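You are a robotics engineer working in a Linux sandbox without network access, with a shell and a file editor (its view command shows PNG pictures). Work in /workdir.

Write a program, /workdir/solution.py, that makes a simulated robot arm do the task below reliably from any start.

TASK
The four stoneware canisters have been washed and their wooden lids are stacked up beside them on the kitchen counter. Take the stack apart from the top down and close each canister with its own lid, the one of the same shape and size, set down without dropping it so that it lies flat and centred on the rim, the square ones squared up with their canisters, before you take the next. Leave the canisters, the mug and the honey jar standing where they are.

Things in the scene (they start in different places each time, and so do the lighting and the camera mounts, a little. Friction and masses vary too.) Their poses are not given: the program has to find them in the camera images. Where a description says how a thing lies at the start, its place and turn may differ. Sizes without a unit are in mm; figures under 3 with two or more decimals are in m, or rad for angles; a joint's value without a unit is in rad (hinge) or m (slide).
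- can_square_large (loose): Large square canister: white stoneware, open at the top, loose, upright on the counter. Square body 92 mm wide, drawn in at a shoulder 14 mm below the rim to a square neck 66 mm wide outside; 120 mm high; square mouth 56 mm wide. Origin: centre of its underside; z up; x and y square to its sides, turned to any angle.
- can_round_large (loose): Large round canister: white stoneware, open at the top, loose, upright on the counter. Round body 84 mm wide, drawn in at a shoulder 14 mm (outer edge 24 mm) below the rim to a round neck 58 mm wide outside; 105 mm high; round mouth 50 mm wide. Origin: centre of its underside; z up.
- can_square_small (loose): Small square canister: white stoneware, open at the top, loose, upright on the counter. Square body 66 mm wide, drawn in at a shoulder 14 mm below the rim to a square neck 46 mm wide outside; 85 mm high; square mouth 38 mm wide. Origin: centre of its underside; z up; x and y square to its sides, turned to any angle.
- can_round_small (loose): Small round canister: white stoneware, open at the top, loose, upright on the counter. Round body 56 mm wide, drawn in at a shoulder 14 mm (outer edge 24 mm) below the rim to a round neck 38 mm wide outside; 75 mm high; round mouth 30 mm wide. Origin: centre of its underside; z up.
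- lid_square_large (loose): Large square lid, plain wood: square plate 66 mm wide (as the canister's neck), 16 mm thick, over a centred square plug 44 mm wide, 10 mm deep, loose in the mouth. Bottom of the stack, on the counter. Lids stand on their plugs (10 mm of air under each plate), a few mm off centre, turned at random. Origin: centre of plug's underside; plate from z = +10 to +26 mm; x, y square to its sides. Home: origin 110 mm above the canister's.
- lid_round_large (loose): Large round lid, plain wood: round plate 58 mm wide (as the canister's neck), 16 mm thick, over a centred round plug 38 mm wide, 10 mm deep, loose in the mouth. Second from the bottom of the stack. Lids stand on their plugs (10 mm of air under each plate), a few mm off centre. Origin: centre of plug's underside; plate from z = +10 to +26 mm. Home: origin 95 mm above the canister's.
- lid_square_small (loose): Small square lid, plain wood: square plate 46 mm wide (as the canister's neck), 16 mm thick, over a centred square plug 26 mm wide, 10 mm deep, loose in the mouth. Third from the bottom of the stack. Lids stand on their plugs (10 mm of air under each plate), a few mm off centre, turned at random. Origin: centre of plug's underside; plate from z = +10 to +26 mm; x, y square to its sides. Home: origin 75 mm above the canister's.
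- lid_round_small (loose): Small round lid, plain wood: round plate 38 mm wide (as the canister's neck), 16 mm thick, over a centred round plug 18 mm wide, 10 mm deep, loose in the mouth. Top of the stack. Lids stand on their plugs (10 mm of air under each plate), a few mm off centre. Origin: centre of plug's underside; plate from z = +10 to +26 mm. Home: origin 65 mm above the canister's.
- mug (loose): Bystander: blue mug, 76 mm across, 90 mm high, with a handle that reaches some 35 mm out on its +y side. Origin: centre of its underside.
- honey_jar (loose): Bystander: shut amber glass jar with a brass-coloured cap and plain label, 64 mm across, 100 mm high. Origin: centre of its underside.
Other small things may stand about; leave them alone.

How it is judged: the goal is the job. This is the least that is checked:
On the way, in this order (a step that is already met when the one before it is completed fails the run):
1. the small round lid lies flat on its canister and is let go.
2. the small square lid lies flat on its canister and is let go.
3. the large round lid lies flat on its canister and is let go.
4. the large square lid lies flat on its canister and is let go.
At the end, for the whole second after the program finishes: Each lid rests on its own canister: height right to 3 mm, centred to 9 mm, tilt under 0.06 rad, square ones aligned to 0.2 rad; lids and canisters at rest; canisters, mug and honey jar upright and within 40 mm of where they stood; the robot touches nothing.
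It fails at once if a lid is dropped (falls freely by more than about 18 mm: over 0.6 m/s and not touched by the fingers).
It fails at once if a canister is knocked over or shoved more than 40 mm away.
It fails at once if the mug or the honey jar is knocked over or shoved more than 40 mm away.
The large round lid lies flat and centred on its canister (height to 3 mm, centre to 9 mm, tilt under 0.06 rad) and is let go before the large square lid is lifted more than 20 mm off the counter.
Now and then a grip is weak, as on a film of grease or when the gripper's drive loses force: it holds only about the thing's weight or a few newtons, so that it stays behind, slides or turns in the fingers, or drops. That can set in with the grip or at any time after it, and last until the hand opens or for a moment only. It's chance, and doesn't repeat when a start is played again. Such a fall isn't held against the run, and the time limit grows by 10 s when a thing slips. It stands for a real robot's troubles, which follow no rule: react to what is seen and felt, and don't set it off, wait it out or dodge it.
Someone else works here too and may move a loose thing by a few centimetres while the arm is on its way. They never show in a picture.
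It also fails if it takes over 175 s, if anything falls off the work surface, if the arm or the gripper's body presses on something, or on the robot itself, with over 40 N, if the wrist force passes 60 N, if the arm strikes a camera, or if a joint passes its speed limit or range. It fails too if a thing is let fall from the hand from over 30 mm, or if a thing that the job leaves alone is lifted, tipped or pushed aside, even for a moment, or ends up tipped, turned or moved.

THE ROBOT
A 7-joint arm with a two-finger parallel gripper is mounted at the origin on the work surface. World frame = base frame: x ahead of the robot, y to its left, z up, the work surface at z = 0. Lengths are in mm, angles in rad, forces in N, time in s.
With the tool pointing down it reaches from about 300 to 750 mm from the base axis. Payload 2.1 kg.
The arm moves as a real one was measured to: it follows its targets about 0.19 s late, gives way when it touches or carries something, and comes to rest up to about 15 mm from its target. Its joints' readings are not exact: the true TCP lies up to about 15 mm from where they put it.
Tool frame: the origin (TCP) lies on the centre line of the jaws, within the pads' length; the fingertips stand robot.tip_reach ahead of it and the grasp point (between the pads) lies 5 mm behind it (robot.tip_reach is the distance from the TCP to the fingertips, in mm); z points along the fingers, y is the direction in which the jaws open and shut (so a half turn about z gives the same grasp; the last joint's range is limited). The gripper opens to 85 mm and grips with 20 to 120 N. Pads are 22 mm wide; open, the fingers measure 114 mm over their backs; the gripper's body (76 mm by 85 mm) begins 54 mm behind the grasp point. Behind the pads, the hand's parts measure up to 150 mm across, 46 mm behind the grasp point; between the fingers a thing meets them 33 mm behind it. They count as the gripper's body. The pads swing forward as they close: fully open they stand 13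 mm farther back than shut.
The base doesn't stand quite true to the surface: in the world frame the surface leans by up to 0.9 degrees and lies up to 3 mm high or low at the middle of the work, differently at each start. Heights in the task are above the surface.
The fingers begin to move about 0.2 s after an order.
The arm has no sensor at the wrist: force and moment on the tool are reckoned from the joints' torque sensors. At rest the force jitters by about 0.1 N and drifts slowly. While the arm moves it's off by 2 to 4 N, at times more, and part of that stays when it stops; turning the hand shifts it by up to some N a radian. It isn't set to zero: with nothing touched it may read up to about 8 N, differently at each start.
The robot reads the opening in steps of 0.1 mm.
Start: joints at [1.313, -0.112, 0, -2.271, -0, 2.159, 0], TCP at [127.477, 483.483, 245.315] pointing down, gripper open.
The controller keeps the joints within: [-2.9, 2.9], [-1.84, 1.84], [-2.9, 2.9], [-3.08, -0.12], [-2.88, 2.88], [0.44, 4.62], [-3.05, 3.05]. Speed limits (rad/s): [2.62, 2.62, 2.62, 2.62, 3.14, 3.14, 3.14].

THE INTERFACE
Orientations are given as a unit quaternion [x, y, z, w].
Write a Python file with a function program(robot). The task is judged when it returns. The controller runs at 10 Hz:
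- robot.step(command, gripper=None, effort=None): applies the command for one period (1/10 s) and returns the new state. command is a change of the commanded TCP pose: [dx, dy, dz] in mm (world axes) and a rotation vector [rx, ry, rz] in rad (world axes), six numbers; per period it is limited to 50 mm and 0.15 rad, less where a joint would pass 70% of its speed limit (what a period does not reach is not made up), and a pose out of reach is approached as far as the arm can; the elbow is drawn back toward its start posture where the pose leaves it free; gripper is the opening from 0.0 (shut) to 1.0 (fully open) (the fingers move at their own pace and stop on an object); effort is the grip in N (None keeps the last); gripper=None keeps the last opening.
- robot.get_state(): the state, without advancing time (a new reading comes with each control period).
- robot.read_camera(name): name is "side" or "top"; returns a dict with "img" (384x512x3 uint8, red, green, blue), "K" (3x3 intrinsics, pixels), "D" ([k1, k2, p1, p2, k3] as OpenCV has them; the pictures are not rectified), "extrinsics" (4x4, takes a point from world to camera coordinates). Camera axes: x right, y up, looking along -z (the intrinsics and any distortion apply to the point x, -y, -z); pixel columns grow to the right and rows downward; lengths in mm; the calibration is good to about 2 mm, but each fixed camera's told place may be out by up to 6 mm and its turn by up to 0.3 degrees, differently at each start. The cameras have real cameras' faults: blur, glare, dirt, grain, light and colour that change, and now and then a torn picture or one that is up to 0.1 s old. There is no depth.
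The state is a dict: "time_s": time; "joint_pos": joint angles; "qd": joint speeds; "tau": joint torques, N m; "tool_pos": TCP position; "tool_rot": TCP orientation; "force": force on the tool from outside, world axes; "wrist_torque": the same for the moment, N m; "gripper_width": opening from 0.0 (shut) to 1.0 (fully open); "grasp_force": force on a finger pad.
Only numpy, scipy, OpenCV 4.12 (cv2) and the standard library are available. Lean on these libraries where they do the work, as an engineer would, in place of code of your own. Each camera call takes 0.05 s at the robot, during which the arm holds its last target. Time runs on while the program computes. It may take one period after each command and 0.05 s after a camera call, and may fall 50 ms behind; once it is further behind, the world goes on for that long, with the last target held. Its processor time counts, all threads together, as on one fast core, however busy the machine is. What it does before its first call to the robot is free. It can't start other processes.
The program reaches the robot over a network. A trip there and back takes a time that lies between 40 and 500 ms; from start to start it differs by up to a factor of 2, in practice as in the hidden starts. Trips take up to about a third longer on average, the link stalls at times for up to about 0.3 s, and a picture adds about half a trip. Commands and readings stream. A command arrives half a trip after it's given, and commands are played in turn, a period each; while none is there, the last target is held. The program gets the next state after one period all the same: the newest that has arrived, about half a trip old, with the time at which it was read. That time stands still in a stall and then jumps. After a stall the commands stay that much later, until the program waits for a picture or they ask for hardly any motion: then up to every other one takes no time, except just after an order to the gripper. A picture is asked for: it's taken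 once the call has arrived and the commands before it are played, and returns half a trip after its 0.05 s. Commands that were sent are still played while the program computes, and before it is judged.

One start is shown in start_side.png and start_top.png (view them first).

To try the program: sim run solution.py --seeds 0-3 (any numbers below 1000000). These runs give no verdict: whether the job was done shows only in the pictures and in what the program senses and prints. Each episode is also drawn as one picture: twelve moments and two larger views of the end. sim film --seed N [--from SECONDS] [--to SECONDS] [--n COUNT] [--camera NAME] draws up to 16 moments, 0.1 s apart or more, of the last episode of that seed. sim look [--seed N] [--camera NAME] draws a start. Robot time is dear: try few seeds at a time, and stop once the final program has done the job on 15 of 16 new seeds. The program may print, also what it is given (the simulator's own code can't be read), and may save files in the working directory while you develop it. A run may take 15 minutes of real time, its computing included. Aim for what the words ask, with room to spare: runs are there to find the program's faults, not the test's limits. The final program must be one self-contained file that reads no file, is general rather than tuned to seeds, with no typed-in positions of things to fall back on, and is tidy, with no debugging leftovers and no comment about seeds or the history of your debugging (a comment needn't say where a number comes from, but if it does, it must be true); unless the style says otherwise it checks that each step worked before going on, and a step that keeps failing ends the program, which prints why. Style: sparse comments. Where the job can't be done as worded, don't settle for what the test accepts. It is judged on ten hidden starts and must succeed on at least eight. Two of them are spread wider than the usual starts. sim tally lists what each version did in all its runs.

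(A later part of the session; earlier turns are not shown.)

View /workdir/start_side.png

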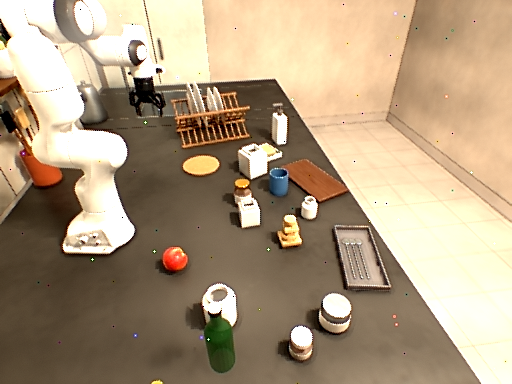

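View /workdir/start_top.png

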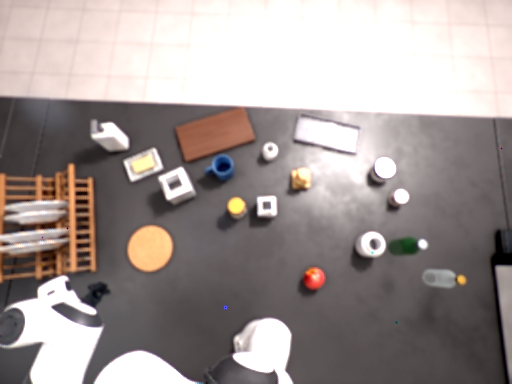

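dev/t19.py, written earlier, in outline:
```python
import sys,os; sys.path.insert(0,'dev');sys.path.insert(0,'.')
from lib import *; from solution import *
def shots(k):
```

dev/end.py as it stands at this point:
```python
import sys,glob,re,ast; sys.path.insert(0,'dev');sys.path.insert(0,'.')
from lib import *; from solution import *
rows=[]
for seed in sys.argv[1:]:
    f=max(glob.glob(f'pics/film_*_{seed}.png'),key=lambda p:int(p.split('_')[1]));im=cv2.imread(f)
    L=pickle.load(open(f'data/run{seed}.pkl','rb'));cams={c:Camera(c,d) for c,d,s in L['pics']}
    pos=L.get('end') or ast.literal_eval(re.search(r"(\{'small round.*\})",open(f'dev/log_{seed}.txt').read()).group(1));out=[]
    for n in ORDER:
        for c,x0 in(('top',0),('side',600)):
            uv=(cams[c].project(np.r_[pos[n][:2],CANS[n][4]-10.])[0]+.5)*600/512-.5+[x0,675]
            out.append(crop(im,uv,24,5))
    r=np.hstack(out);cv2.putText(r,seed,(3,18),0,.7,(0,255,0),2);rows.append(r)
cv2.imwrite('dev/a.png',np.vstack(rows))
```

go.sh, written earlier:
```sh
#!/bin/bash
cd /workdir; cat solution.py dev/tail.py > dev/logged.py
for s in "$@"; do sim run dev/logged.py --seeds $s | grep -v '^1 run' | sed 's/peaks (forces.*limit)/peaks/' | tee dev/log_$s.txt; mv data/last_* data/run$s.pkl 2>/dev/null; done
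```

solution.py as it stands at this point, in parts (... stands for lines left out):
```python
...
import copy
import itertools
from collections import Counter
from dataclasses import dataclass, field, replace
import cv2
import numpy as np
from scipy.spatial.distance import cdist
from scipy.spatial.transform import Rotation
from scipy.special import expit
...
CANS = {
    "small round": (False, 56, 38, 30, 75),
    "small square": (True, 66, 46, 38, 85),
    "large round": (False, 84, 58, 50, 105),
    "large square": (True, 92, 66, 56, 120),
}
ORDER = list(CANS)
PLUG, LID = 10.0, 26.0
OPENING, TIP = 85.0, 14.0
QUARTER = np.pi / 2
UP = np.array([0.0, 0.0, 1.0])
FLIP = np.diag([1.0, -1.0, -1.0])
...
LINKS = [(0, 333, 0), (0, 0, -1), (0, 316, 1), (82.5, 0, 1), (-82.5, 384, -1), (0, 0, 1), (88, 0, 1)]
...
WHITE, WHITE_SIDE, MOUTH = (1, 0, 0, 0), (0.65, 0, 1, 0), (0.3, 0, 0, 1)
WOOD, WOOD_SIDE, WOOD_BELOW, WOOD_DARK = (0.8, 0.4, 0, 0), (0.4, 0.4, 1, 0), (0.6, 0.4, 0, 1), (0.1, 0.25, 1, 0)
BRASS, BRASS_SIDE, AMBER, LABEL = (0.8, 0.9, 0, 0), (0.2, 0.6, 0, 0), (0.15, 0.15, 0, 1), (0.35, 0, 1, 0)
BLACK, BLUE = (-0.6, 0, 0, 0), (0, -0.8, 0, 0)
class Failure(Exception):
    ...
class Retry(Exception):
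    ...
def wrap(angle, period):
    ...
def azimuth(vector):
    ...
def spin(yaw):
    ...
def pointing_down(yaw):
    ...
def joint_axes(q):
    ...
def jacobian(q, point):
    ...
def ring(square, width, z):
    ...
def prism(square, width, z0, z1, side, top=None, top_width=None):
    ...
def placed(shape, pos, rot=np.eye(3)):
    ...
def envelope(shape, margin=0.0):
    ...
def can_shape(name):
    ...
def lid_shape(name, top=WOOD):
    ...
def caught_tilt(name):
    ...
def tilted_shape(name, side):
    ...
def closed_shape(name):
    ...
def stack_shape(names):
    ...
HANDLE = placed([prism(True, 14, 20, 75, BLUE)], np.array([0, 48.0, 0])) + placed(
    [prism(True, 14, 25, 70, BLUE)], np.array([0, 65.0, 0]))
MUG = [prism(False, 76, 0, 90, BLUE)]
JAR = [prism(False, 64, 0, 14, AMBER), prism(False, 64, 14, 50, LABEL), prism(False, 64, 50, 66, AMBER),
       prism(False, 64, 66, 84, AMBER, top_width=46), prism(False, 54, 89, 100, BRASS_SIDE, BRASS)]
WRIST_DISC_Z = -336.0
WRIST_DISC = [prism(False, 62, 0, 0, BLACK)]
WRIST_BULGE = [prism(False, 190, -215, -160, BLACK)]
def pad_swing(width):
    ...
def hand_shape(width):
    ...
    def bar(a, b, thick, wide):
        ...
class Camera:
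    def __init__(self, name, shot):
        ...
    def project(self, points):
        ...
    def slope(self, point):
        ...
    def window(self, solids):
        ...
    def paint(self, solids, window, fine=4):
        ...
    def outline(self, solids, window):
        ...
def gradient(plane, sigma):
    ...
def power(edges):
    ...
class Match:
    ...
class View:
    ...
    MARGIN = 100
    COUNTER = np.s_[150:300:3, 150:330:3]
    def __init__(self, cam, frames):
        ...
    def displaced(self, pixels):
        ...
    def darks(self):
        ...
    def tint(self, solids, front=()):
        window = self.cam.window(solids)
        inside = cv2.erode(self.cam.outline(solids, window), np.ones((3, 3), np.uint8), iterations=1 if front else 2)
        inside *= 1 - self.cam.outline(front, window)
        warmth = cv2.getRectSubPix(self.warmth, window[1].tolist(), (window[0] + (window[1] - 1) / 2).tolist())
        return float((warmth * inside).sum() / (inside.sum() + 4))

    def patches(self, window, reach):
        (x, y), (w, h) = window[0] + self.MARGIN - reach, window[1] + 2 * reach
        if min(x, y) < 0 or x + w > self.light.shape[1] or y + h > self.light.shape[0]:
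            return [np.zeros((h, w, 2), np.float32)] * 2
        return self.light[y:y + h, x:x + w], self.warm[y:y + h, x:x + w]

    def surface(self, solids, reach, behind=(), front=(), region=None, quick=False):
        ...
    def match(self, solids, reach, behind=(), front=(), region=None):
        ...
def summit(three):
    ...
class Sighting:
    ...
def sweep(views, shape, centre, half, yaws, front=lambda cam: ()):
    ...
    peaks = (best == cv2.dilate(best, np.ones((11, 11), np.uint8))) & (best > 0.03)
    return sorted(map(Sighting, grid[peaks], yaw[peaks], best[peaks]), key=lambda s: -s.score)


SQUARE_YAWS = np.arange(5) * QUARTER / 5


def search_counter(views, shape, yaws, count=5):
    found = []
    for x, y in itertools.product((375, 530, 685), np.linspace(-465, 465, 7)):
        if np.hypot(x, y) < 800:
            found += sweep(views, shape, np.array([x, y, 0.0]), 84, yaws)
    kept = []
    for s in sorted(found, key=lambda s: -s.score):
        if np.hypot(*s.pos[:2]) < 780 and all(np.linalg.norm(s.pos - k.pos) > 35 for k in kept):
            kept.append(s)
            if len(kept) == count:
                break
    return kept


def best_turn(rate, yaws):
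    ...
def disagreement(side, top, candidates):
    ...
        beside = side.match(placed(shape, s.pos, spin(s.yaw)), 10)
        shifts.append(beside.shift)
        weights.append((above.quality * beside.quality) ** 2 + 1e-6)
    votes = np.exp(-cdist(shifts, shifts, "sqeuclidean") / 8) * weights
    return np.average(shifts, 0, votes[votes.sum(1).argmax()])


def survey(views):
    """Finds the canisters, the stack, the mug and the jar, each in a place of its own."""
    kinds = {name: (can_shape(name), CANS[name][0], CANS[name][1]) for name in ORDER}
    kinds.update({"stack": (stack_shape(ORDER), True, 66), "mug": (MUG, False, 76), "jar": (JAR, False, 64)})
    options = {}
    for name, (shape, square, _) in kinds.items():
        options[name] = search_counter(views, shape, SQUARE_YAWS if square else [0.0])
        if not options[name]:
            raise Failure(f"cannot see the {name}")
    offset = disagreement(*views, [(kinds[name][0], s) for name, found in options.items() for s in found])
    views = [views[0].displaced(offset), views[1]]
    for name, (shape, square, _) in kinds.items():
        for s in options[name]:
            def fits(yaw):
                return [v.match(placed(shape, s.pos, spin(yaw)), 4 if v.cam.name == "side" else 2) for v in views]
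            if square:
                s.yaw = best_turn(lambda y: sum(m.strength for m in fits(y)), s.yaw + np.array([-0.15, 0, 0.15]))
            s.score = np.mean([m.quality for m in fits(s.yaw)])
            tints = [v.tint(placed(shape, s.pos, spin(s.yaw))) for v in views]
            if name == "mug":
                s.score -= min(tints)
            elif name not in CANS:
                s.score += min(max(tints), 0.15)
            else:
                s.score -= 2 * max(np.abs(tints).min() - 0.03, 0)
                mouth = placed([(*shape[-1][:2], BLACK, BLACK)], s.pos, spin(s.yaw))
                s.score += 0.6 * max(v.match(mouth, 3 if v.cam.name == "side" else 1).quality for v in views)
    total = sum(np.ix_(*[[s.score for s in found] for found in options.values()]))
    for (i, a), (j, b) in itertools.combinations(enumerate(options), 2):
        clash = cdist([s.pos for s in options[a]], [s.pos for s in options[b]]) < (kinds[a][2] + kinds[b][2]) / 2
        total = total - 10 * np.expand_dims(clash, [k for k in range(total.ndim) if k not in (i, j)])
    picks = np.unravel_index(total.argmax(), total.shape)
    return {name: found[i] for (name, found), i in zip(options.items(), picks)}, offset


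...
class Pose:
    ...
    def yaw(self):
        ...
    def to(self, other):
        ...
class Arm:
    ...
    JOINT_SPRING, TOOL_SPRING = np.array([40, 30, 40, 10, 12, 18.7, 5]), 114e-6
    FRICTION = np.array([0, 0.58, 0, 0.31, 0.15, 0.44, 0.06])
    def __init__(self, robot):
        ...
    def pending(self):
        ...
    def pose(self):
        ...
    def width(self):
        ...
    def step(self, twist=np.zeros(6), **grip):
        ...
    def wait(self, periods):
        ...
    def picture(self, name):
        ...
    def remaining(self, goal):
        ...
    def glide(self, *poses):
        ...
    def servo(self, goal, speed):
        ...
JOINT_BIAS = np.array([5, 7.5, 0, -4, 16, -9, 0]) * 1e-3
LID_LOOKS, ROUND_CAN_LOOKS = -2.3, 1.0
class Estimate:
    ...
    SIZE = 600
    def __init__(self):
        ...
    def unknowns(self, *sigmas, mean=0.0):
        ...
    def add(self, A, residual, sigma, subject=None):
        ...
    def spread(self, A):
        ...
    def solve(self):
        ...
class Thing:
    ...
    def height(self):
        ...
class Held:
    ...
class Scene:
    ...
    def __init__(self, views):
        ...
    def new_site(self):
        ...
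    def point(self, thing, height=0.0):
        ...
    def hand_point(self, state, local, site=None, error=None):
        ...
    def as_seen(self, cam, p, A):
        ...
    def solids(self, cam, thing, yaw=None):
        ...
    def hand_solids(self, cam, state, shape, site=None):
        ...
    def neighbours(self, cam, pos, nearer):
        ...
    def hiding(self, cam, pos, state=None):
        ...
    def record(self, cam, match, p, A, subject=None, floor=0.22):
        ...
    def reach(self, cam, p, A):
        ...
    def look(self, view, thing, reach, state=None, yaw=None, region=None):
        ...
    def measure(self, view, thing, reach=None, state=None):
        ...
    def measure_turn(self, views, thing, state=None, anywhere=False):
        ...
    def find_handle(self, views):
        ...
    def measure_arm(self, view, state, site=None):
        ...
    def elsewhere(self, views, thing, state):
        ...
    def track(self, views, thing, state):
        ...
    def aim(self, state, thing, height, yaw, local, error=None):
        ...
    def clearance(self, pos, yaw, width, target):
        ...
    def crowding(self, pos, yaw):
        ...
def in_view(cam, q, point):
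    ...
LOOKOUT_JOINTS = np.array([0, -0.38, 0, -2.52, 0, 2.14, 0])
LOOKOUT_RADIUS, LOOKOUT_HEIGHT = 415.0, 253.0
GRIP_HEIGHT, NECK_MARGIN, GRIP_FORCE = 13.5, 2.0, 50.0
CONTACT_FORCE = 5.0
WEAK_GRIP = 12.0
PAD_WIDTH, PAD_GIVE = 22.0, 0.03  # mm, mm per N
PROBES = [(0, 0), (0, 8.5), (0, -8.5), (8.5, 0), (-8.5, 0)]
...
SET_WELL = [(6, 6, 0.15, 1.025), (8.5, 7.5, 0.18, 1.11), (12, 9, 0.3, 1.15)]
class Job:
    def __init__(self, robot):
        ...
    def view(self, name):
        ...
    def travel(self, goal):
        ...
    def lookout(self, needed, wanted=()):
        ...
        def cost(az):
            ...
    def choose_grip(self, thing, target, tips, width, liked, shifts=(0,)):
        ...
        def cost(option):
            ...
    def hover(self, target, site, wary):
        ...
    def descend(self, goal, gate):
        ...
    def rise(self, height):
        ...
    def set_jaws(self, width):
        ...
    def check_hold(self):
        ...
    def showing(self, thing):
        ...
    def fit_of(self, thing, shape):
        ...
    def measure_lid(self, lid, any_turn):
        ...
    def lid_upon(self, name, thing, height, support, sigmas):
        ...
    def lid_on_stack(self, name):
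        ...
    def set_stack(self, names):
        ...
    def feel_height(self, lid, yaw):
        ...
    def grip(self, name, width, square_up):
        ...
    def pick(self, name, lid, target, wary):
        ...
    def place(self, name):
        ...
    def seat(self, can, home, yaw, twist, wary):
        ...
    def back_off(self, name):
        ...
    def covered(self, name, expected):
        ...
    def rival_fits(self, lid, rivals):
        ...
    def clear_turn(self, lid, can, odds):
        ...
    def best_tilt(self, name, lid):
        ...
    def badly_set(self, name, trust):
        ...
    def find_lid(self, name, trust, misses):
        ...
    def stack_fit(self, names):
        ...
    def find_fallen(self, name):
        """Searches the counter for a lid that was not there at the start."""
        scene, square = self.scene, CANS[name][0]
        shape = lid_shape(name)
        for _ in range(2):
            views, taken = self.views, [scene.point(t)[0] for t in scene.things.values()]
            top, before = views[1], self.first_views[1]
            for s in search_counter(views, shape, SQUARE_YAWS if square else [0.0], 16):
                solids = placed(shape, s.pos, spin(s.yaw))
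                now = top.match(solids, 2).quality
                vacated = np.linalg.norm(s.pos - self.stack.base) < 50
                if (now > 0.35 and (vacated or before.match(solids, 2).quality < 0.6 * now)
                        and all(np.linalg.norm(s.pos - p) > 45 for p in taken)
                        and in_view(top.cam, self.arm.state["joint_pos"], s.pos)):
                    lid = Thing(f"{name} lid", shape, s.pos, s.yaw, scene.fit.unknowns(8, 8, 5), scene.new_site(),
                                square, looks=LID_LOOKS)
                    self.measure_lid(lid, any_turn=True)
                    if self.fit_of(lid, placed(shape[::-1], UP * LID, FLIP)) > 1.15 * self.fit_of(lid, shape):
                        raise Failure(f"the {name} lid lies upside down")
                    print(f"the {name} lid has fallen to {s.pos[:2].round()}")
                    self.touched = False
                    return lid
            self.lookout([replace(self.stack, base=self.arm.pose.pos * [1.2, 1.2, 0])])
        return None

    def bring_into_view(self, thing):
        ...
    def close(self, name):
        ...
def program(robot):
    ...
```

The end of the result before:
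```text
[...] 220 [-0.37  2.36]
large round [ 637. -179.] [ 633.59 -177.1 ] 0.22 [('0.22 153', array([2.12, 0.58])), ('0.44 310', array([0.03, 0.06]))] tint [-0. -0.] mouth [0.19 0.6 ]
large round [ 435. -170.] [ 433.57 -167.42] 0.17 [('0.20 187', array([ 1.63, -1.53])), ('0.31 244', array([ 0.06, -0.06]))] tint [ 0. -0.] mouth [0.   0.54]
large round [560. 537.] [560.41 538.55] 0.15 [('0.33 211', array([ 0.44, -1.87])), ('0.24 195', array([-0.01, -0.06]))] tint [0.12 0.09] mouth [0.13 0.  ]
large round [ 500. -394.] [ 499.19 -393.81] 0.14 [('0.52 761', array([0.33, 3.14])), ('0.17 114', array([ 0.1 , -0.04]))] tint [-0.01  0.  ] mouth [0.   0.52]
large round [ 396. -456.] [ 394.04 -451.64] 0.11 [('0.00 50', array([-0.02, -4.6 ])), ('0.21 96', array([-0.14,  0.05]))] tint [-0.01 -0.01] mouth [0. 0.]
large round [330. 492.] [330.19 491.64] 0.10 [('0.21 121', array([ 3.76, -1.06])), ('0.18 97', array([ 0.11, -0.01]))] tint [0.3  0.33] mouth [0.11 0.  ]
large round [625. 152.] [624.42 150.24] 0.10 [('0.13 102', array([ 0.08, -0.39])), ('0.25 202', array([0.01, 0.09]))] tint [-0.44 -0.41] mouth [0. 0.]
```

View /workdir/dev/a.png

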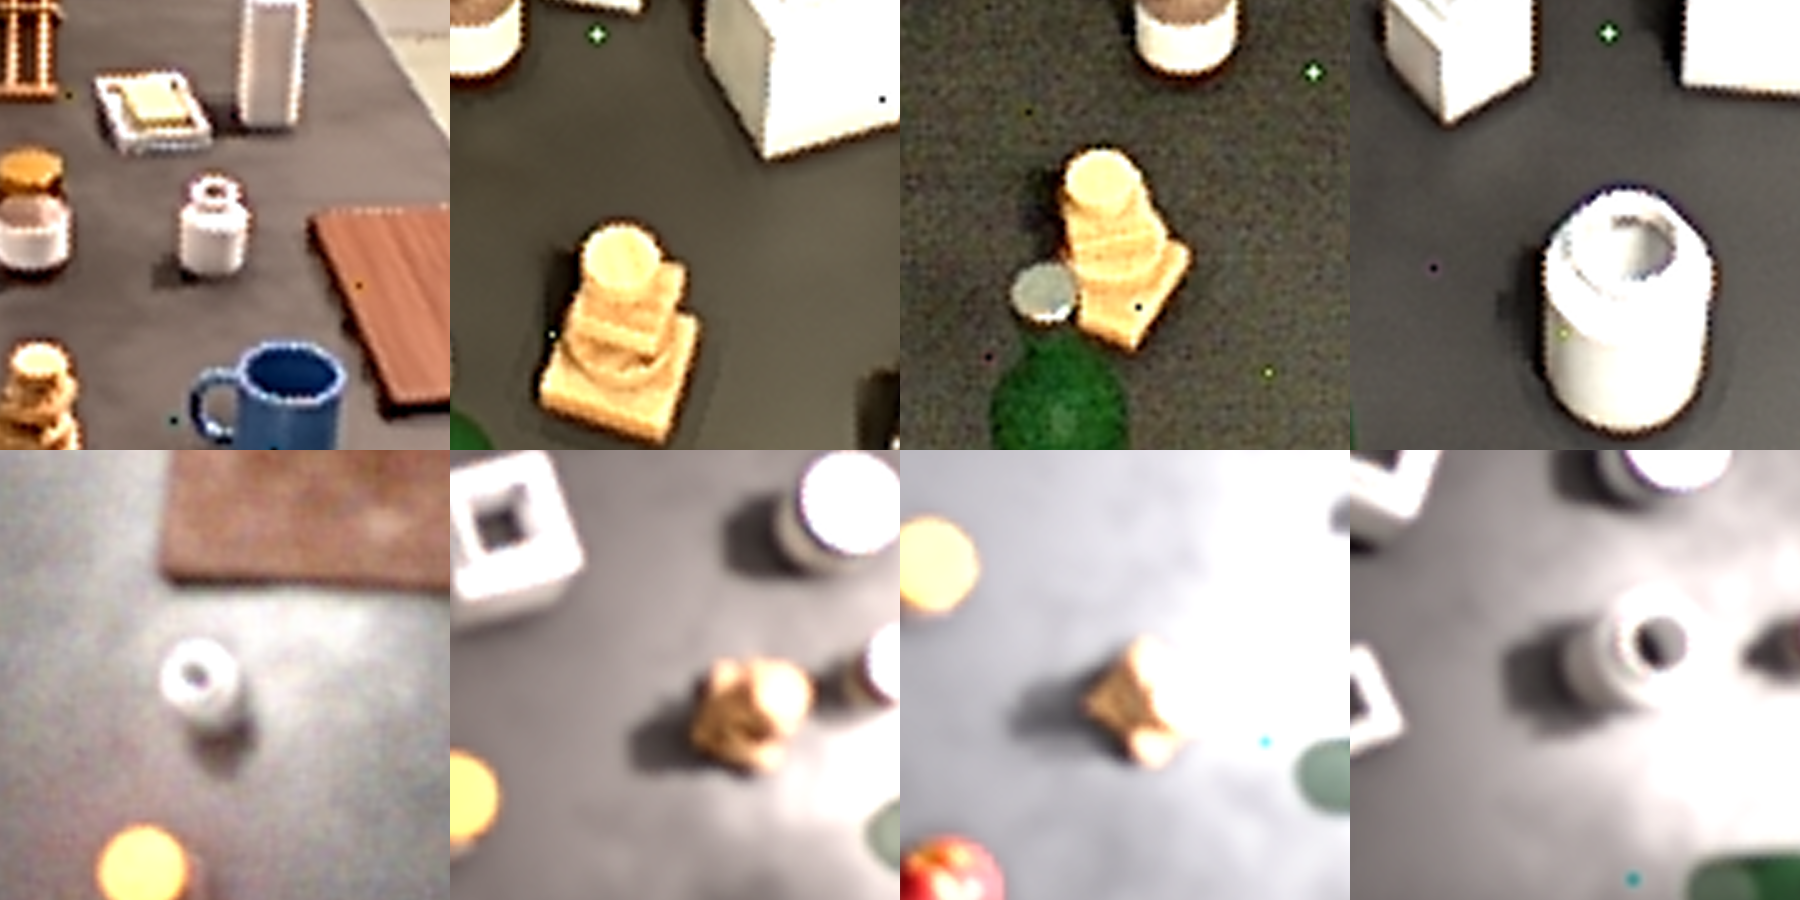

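```bash
cd /workdir && cat > dev/t20.py <<'E'
import sys; sys.path.insert(0,'dev');sys.path.insert(0,'.')
from t19 import *
def samp(v,plane,pts): return cv2.remap(plane,v.cam.project(pts).astype(np.float32)[None],None,cv2.INTER_LINEAR)[0]
def hollow(v,name,s):
    sq,_,neck,mouth,h=CANS[name]
    g=np.concatenate([ring(False,w,h) for w in(1,mouth*.35,mouth*.7)])+s.pos
    k=int(np.abs(v.cam.slope(s.pos+UP*h)).max()*mouth*1.1)|1
    b=cv2.GaussianBlur(v.brightness,(0,0),.8);cl=cv2.morphologyEx(b,cv2.MORPH_CLOSE,cv2.getStructuringElement(cv2.MORPH_ELLIPSE,(k,k)))
    return samp(v,1-b/(cl+1),g).max()
def one(k):
    views=mk(k);S,off=survey(views);T={n:s.pos for n,s in S.items()}
    if k=='222':T['small round']=np.array([635,300,0])
    if k=='230':T['stack']=np.array([487,-387,0])
    vs=[views[0].displaced(off),views[1]];out={}
    for name in T:
        shape,sq={'stack':(stack_shape(ORDER),True),'mug':(MUG,False),'jar':(JAR,False)}.get(name) or (can_shape(name),CANS[name][0])
        C=search_counter(views,shape,SQUARE_YAWS if sq else [0.],10);rows=[]
        for s in C:
            disagreement(*views,[(shape,s)])
            fits=lambda y:[v.match(placed(shape,s.pos,spin(y)),4 if v.cam.name=='side' else 2) for v in vs]
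            if sq: s.yaw=best_turn(lambda y:sum(m.strength for m in fits(y)),s.yaw+np.array([-.15,0,.15]))
            M=fits(s.yaw);so=placed(shape,s.pos,spin(s.yaw));f=dict(pos=s.pos,q=np.array([m.quality for m in M]),tint=np.array([v.tint(so) for v in vs]),true=np.linalg.norm(s.pos-T[name])<20)
            f['around']=np.array([v.tint(placed(envelope(shape,22),s.pos),so) for v in vs])
            if name in CANS:
                mouth=placed([(*shape[-1][:2],BLACK,BLACK)],s.pos,spin(s.yaw))
                f['mouth']=np.array([v.match(mouth,3 if v.cam.name=='side' else 1).quality for v in vs]);f['hollow']=np.array([hollow(v,name,s) for v in vs])
            rows.append(f)
        out[name]=rows
    return out
from multiprocessing import Pool
K=[str(k) for k in [*range(32),*range(200,240),103,104,105,106,109]]
pickle.dump(dict(zip(K,Pool(8).map(one,K))),open('data/cands.pkl','wb'))
E
python3 dev/t20.py; cat > dev/t21.py <<'E'
import pickle,numpy as np
np.set_printoptions(precision=2,suppress=True,linewidth=200)
D=pickle.load(open('data/cands.pkl','rb'))
def margins(names,score):
    out=[]
    for k,d in D.items():
        T={n:[r['pos'] for r in R if r['true']] for n,R in d.items()}
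        for n in names:
            R=d[n];t=[score(r) for r in R if r['true']]
            f=[score(r) for r in R if not r['true'] and all(np.linalg.norm(r['pos']-p[0])>65 for m,p in T.items() if m!=n and p)]
            out.append((round(max(t+[-9])-max(f+[0]),2),k,n))
    return [(float(a),b,c[:1]+c[6:7]) for a,b,c in sorted(out)[:7]]
print({n:sorted([next((i for i,r in enumerate(d[n]) if r['true']),99) for d in D.values()])[-5:] for n in D['0']})
C=list(D['0'])[:4];pen=lambda r:2*max(abs(r['tint']).min()-.03,0)
print('old',margins(C,lambda r:r['q'].mean()-pen(r)+.6*r['mouth'].max()))
for a,b,cap in((0,1,.3),(.3,1,.2),(.4,1.5,.15),(.6,1,.2),(.4,2,.12),(.4,1,.15)):
    print(a,b,cap,margins(C,lambda r:r['q'].mean()-pen(r)+a*r['mouth'].max()+b*np.minimum(r['hollow'],cap).mean()))
print('old',margins(['stack'],lambda r:r['q'].mean()+min(r['tint'].max(),.15)))
for a,cap,b in((1,.15,1),(1,.15,.5),(2,.1,1),(1.5,.15,2),(2,.12,1.5),(3,.1,2)):
    sc=lambda r:r['q'].mean()+a*np.minimum(r['tint'],cap).mean()-b*np.maximum(r['around'],0).min()
    print(a,cap,b,margins(['stack'],sc),'\n     ',margins(['jar'],sc))
print('old',margins(['jar'],lambda r:r['q'].mean()+min(r['tint'].max(),.15)))
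print('old',margins(['mug'],lambda r:r['q'].mean()-r['tint'].min()))
E
python3 dev/t21.py
```

```text
{'small round': [0, 1, 1, 1, 1], 'small square': [1, 1, 1, 1, 1], 'large round': [0, 0, 0, 0, 3], 'large square': [0, 0, 0, 0, 0], 'stack': [2, 2, 2, 3, 6], 'mug': [0, 0, 0, 0, 0], 'jar': [1, 1, 2, 2, 4]}
old [(-0.01, '222', 'sr'), (0.06, '237', 'ss'), (0.1, '239', 'ls'), (0.11, '1', 'ls'), (0.11, '233', 'sr'), (0.13, '18', 'sr'), (0.14, '1', 'sr')]
0 1 0.3 [(0.08, '233', 'sr'), (0.09, '5', 'sr'), (0.1, '18', 'sr'), (0.1, '239', 'ls'), (0.12, '24', 'sr'), (0.18, '11', 'sr'), (0.18, '201', 'sr')]
0.3 1 0.2 [(0.1, '239', 'ls'), (0.12, '18', 'sr'), (0.15, '237', 'ss'), (0.19, '222', 'sr'), (0.19, '233', 'sr'), (0.2, '1', 'ls'), (0.21, '18', 'ss')]
0.4 1.5 0.15 [(0.06, '239', 'ls'), (0.12, '18', 'sr'), (0.16, '237', 'ss'), (0.17, '18', 'ss'), (0.21, '222', 'sr'), (0.23, '1', 'ls'), (0.25, '2', 'ls')]
0.6 1 0.2 [(0.01, '239', 'ls'), (0.11, '18', 'ss'), (0.13, '18', 'sr'), (0.15, '237', 'ss'), (0.17, '104', 'sr'), (0.17, '237', 'lr'), (0.19, '1', 'ls')]
0.4 2 0.12 [(0.05, '239', 'ls'), (0.12, '18', 'sr'), (0.17, '237', 'ss'), (0.18, '18', 'ss'), (0.22, '222', 'sr'), (0.24, '1', 'ls'), (0.25, '105', 'ls')]
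0.4 1 0.15 [(0.09, '239', 'ls'), (0.12, '18', 'sr'), (0.13, '237', 'ss'), (0.14, '222', 'sr'), (0.18, '233', 'sr'), (0.19, '1', 'ls'), (0.2, '18', 'ss')]
old [(0.04, '214', 's'), (0.05, '14', 's'), (0.05, '230', 's'), (0.08, '225', 's'), (0.09, '202', 's'), (0.1, '109', 's'), (0.1, '11', 's')]
1 0.15 1 [(0.09, '105', 's'), (0.09, '11', 's'), (0.1, '214', 's'), (0.11, '14', 's'), (0.11, '9', 's'), (0.12, '202', 's'), (0.14, '109', 's')] 
      [(-0.01, '105', 'j'), (0.09, '11', 'j'), (0.1, '218', 'j'), (0.11, '3', 'j'), (0.13, '14', 'j'), (0.15, '239', 'j'), (0.16, '16', 'j')]
1 0.15 0.5 [(0.09, '105', 's'), (0.09, '109', 's'), (0.09, '11', 's'), (0.1, '214', 's'), (0.1, '217', 's'), (0.1, '230', 's'), (0.11, '14', 's')] 
      [(-0.01, '105', 'j'), (0.07, '218', 'j'), (0.09, '11', 'j'), (0.11, '3', 'j'), (0.13, '14', 'j'), (0.13, '215', 'j'), (0.14, '239', 'j')]
2 0.1 1 [(0.1, '105', 's'), (0.11, '214', 's'), (0.11, '9', 's'), (0.12, '14', 's'), (0.13, '109', 's'), (0.13, '11', 's'), (0.13, '230', 's')] 
      [(-0.04, '105', 'j'), (0.09, '218', 'j'), (0.13, '14', 'j'), (0.13, '16', 'j'), (0.14, '11', 'j'), (0.15, '239', 'j'), (0.16, '215', 'j')]
1.5 0.15 2 [(0.12, '105', 's'), (0.13, '11', 's'), (0.13, '9', 's'), (0.15, '214', 's'), (0.16, '14', 's'), (0.19, '202', 's'), (0.19, '230', 's')] 
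      [(-0.02, '105', 'j'), (0.11, '11', 'j'), (0.12, '218', 'j'), (0.14, '14', 'j'), (0.16, '239', 'j'), (0.17, '3', 'j'), (0.18, '16', 'j')]
2 0.12 1.5 [(0.13, '105', 's'), (0.13, '9', 's'), (0.14, '11', 's'), (0.15, '14', 's'), (0.16, '109', 's'), (0.16, '214', 's'), (0.18, '217', 's')] 
      [(-0.04, '105', 'j'), (0.1, '218', 'j'), (0.13, '14', 'j'), (0.14, '11', 'j'), (0.15, '16', 'j'), (0.16, '239', 'j'), (0.19, '215', 'j')]
3 0.1 2 [(0.12, '105', 's'), (0.15, '11', 's'), (0.15, '9', 's'), (0.17, '214', 's'), (0.18, '14', 's'), (0.18, '230', 's'), (0.19, '22', 's')] 
      [(-0.1, '105', 'j'), (0.11, '218', 'j'), (0.13, '16', 'j'), (0.15, '14', 'j'), (0.18, '239', 'j'), (0.2, '11', 'j'), (0.22, '17', 'j')]
old [(0.01, '105', 'j'), (0.05, '218', 'j'), (0.1, '215', 'j'), (0.11, '3', 'j'), (0.12, '14', 'j'), (0.12, '239', 'j'), (0.13, '11', 'j')]
old [(0.14, '11', 'm'), (0.16, '213', 'm'), (0.18, '13', 'm'), (0.27, '215', 'm'), (0.29, '218', 'm'), (0.3, '219', 'm'), (0.3, '28', 'm')]
```

```bash
cd /workdir && cat > dev/p29.py <<'E'
s=open('solution.py').read()
def rep(a,b):
    global s
    assert s.count(a)==1,(s.count(a),a); s=s.replace(a,b)
def between(a,b,new):
    global s
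    i=s.index(a);j=s.index(b,i);s=s[:i]+new+s[j:]
rep('''    def patches(self''','''    def hollow(self, centre, width):
        """How much darker than its surroundings a spot is, as a share of their brightness."""
        size = int(np.abs(self.cam.slope(centre)).max() * width * 1.1) | 1
        patch = cv2.getRectSubPix(self.brightness, (2 * size + 1,) * 2, self.cam.project(centre)[0].tolist())
        patch = cv2.GaussianBlur(patch, (0, 0), 0.8)
        filled = cv2.morphologyEx(patch, cv2.MORPH_CLOSE, cv2.getStructuringElement(cv2.MORPH_ELLIPSE, (size, size)))
        near = np.s_[size - size // 4:size + size // 4 + 1]
        return float((1 - patch / (filled + 1))[near, near].max())

    def patches(self''')
rep('''def survey(views):''','''def likeness(views, name, shape, s):
    """What a sighting's colour, and a canister's open mouth, add to the fit of its edges."""
    solids = placed(shape, s.pos, spin(s.yaw))
    tints = np.array([v.tint(solids) for v in views])
    if name == "mug":
        return -tints.min()
    if name not in CANS:
        around = min(v.tint(placed(envelope(shape, 22), s.pos), solids) for v in views)
        return min(tints.max(), 0.15) + np.minimum(tints, 0.15).mean() / 2 - 2 * max(around, 0)
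    *_, width, height = CANS[name]
    mouth = [(*solids[-1][:2], BLACK, BLACK)]
    outlined = max(v.match(mouth, 3 if v.cam.name == "side" else 1).quality for v in views)
    dark = np.mean([min(v.hollow(s.pos + UP * height, width), 0.2) for v in views])
    return 0.3 * outlined + dark - 2 * max(np.abs(tints).min() - 0.03, 0)


def survey(views):''')
between('''            s.score = np.mean([m.quality for m in fits(s.yaw)])''','''    total = sum(np.ix_''','''            s.score = np.mean([m.quality for m in fits(s.yaw)]) + likeness(views, name, shape, s)
''')
rep("search_counter(views, shape, SQUARE_YAWS if square else [0.0])\n","search_counter(views, shape, square, 9 if name in (\"stack\", \"jar\") else 5)\n")
rep("search_counter(views, shape, SQUARE_YAWS if square else [0.0], 16)","search_counter(views, shape, square, 16)")
rep("def search_counter(views, shape, yaws, count=5):","def search_counter(views, shape, square, count):")
rep("np.array([x, y, 0.0]), 84, yaws)","np.array([x, y, 0.0]), 84, SQUARE_YAWS if square else [0.0])")
open('solution.py','w').write(s)
E
python3 dev/p29.py; awk 'length>120{print FILENAME": "FNR}' solution.py; cat > dev/t22.py <<'E'
import sys,time; sys.path.insert(0,'dev');sys.path.insert(0,'.')
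from t19 import *
D=pickle.load(open('data/cands.pkl','rb'))
def one(k):
    v=mk(k);t=time.process_time();S,off=survey(v);t=time.process_time()-t
    return k,t,[n for n,s in S.items() if min(np.linalg.norm(r['pos']-s.pos) for r in D[k][n] if r['true'])>15]
from multiprocessing import Pool
o=Pool(8).map(one,list(D));print(len(o),[x for x in o if x[2]],np.mean([x[1] for x in o]))
E
python3 dev/t22.py; dev/go.sh 214 220; python3 dev/end.py 214 220
```

View /workdir/dev/a.png

```text
77 [] 3.029871919571429
seed 214: ran (101.05 s, 4.49 s of it while the program computed)
  peaks: {'wrist_N': 9.8, 'joint_speed': 0.4}
  printed:
    found small round at (478, 215), small square at (599, 282), large round at (633, -147), large square at (396, 366), stack at (382, -319), mug at (647, -24), jar at (457, -144)
       6.1 frames {'side': 2, 'top': 1} {'small round': [478, 220], 'small square': [599, 288], 'large round': [632, -141], 'large square': [398, 371], 'stack': [387, -329], 'mug': [648, -20], 'jar': [456, -137]}
           side-lid(-0.1,0.0)q0.63 top-lid(-5.1,-0.1)q0.21
           grip(0.00,0) gap 100 disc(-2.1,1.0)q0.24 hand(-1.3,-0.3)q0.44 | hover@  11.0 True w63.9 f0
      14.5 descend contact True off [-1.1  1.  -5.4] yaw 0.01
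           touch residual 5.6 +- 2.6
      19.0 descend contact False off [-0.9 -0.5 -1.1] yaw 0.01
      20.0 gripped 35.7 force 50.0
           grip(1.57,0) gap 46 disc(-0.6,-0.4)q0.53 hand(-0.0,0.8)q0.54 | hover@  24.5 True w35.7 f50
      28.0 descend contact True off [-1.   0.3 -7.6] yaw 1.58
           touch residual 0.5 +- 1.8
           hand(0.2,-0.7)q0.34 disc(-0.8,0.2)q0.45 | lookout@  33.1 side-lid(0.4,0.3)q0.80 top-lid(0.2,-0.3)q0.90
           raised 1.57
    the small round lid looks 1.7 mm off centre, -1.4 mm high, turned 0.00 rad, with tilt odds of 1.01
           side-lid(1.2,0.0)q0.57 top-lid(-1.5,4.6)q0.00
           grip(0.13,0) gap 100 disc(-0.6,-0.9)q0.26 hand(0.2,0.3)q0.45 | hover@  37.5 True w72.0 f0
      40.5 descend contact False off [-0.6 -0.3 -1. ] yaw 0.14
      41.5 gripped 44.5 force 52.3
           grip(1.62,0) gap 62 disc(0.2,0.0)q0.48 hand(-0.2,0.7)q0.48 | hover@  46.2 True w44.5 f52
      50.3 descend contact True off [-1.2 -1.2 -6.6] yaw 1.62
           touch residual 1.7 +- 1.5
           hand(-0.3,-0.4)q0.32 disc(0.0,0.5)q0.43 | lookout@  55.6 side-lid(0.0,-0.2)q0.66 top-lid(0.2,-0.4)q0.76
           raised 0.79
    the small square lid looks 1.1 mm off centre, 1.3 mm high, turned 0.00 rad, with tilt odds of 0.98
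           side-lid(1.6,0.2)q0.53 top-lid(-1.0,1.8)q0.27
           grip(-0.00,0) gap 89 disc(-0.1,-0.7)q0.24 hand(-0.1,0.5)q0.36 | hover@  60.2 True w84.1 f0
      63.4 descend contact False off [-1.  -0.6 -1.2] yaw 0.01
      64.4 gripped 55.7 force 53.1
           grip(1.57,0) gap 72 disc(0.1,-0.5)q0.59 hand(-0.1,-0.1)q0.57 | hover@  68.7 True w55.7 f53
      72.3 descend contact True off [ 0.1  1.3 -7.1] yaw 1.57
           touch residual 1.1 +- 1.4
           hand(-0.3,0.8)q0.27 disc(-0.2,0.4)q0.65 | lookout@  77.5 side-lid(0.3,-0.0)q0.55 top-lid(0.4,-0.2)q0.58
           raised 0.00
    the large round lid looks 1.1 mm off centre, 0.8 mm high, turned 0.00 rad, with tilt odds of 0.95
           side-lid(0.1,0.1)q0.48 top-lid(1.0,0.5)q0.37
           grip(0.96,0) gap 100 disc(0.2,-0.1)q0.27 hand(-0.5,0.0)q0.37 | hover@  81.7 True w85.0 f0
      84.9 descend contact False off [-1.7  0.2 -1.1] yaw 0.96
      86.0 gripped 64.3 force 57.3
           grip(1.10,0) gap 100 disc(-0.3,-0.0)q0.41 hand(0.1,-0.0)q0.41 | hover@  91.0 True w64.3 f57
      94.5 descend contact True off [-1.9 -0.  -9.8] yaw 1.10
           touch residual -1.3 +- 1.3
           hand(0.1,-0.7)q0.47 disc(-0.4,-0.1)q0.35 | lookout@  99.4 side-lid(1.2,-0.6)q0.53 top-lid(0.4,-2.3)q0.68
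           raised 1.57
    the large square lid looks 6.9 mm off centre, 2.5 mm high, turned 0.00 rad, with tilt odds of 0.99
    all four canisters are closed
      99.6 joints [  5.7   7.2  -0.9  -4.4  11.6 -10.1  -0. ] disc [-1.6 -0.8 -0.5] hand [-0.  -0.  -3.4] lean [11.7 10.1] n 106
seed 214 drawn, picture: /workdir/pics/film_113_214.png
seed 220: ran (113.59 s, 4.76 s of it while the program computed)
  peaks: {'wrist_N': 11.42, 'joint_speed': 0.52}
  printed:
    found small round at (448, 201), small square at (437, -172), large round at (499, -394), large square at (632, -175), stack at (529, 34), mug at (627, 153), jar at (451, 95)
       5.2 frames {'side': 1, 'top': 1} {'small round': [446, 196], 'small square': [436, -177], 'large round': [498, -402], 'large square': [631, -180], 'stack': [528, 31], 'mug': [625, 149], 'jar': [450, 92]}
           side-lid(-0.1,0.4)q0.65 top-lid(0.3,-0.5)q0.75
           grip(0.00,0) gap 40 disc(-0.0,-0.1)q0.57 hand(0.3,-0.2)q0.54 | hover@   8.7 True w63.9 f0
      11.8 descend contact True off [-1.1 -0.7 -9.1] yaw 0.01
           touch residual 1.1 +- 1.8
      15.3 descend contact False off [ 0.5  1.1 -0.9] yaw 0.01
      16.7 gripped 37.6 force 2.1
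    the grip on the small round lid is weak
      18.6 gripped 35.6 force 49.9
    small round lid: the lid slipped out of the fingers
           grip(-1.57,0) gap 54 hand(0.4,-0.6)q0.36 disc(-0.6,0.0)q0.51 | lookout@  25.7 fit[stack,6]=0.59 fit[stack,1]=0.39 fit[stack,8]=0.62 fit[stack,1]=0.54 side-lid(0.9,0.6)q0.64 top-lid(0.4,-1.2)q0.78
           grip(-0.00,0) gap 43 disc(0.2,-0.0)q0.57 hand(-0.2,-0.1)q0.61 | hover@  28.8 True w63.9 f0
      31.8 descend contact False off [ 0.  -0.  -1.1] yaw 0.01
      32.7 gripped 35.6 force 50.0
           grip(1.57,0) gap 54 disc(-0.0,0.1)q0.59 hand(-0.1,0.6)q0.50 | hover@  36.5 True w35.6 f50
      39.7 descend contact True off [-1.2 -0.3 -8.6] yaw 1.58
           touch residual -0.5 +- 1.3
           hand(0.5,-0.3)q0.36 disc(-0.2,-0.1)q0.52 | lookout@  43.5 side-lid(0.2,-0.5)q0.83 top-lid(-0.1,-0.2)q0.87
           raised 1.57
    the small round lid looks 0.7 mm off centre, 1.9 mm high, turned 0.00 rad, with tilt odds of 0.99
           side-lid(-0.1,0.6)q0.72 top-lid(0.6,0.5)q0.88
           grip(1.97,0) gap 35 disc(-0.9,-0.2)q0.50 hand(-0.7,0.8)q0.49 | hover@  46.5 True w72.0 f0
      49.4 descend contact False off [-0.5 -1.5 -1.1] yaw 1.98
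      50.3 gripped 44.5 force 50.8
           grip(-1.07,0) gap 84 disc(-0.5,-0.7)q0.51 hand(-0.4,-0.1)q0.34 | hover@  56.0 True w44.5 f51
      59.6 descend contact True off [-1.   0.3 -6.3] yaw -1.06
           touch residual 1.9 +- 1.4
           hand(0.3,-0.1)q0.44 disc(0.2,-0.4)q0.55 | lookout@  63.6 side-lid(0.7,0.7)q0.72 top-lid(-0.1,0.2)q0.96
           raised 1.57
    the small square lid looks 1.1 mm off centre, -3.0 mm high, turned 0.00 rad, with tilt odds of 0.89
           side-lid(-0.2,0.1)q0.82 top-lid(0.2,0.5)q0.96
           grip(-0.00,0) gap 18 disc(0.0,-0.0)q0.61 hand(0.3,-0.9)q0.44 | hover@  67.0 True w84.1 f0
      69.9 descend contact False off [-0.9  0.7 -0.9] yaw 0.00
      70.8 gripped 55.6 force 53.1
           grip(-1.57,0) gap 100 disc(-0.8,-0.8)q0.39 hand(-0.2,0.3)q0.56 | hover@  74.7 True w55.6 f53
      78.4 descend contact True off [ 0.   0.3 -5.5] yaw -1.57
           touch residual 2.6 +- 1.4
           hand(-0.0,-0.0)q0.43 disc(0.1,0.1)q0.54 | lookout@  82.7 side-lid(-0.0,0.5)q0.66 top-lid(-0.7,-0.2)q0.48
           raised 2.36
    the large round lid looks 1.1 mm off centre, -3.1 mm high, turned 0.00 rad, with tilt odds of 0.93
           side-lid(-0.1,-0.9)q0.80 top-lid(-0.3,0.2)q0.82
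           grip(-0.53,0) gap 9 disc(0.2,-0.1)q0.67 hand(-1.7,0.0)q0.26 | hover@  86.2 True w85.0 f0
      89.1 descend contact False off [-0.3  0.8 -1. ] yaw -0.52
      90.0 gripped 64.2 force 57.2
           grip(-1.84,0) gap 100 disc(0.0,-0.4)q0.72 hand(-0.2,0.7)q0.51 | hover@  93.5 True w63.7 f56
      97.2 descend contact True off [ -0.1   0.7 -13.9] yaw -1.83
    the large square lid bears 5.9 mm high
     102.2 descend contact True off [ -0.2   0.9 -14.6] yaw -1.83
    the large square lid bears 6.6 mm high
     104.8 descend contact True off [  1.3  -0.2 -22.7] yaw -1.83
    the large square lid bears 14.6 mm high
     108.5 descend contact True off [ -0.4   0.2 -14.7] yaw -1.83
    the large square lid may have shifted in the fingers
           hand(-0.1,0.2)q0.43 disc(-0.1,0.2)q0.46 | lookout@ 112.0 side-lid(0.2,-0.6)q0.56 top-lid(0.4,0.2)q0.67
           raised 4.71
    the large square lid looks 1.3 mm off centre, 2.6 mm high, turned 0.00 rad, with tilt odds of 0.93
    all four canisters are closed
     112.1 joints [ 5.8  8.6 -0.9 -2.8 12.6 -9.7 -0. ] disc [-1.5 -0.5 -0.8] hand [ 0.1 -0.  -3.6] lean [ 7.7 10.2] n 112
seed 220 drawn, picture: /workdir/pics/film_114_220.png
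```

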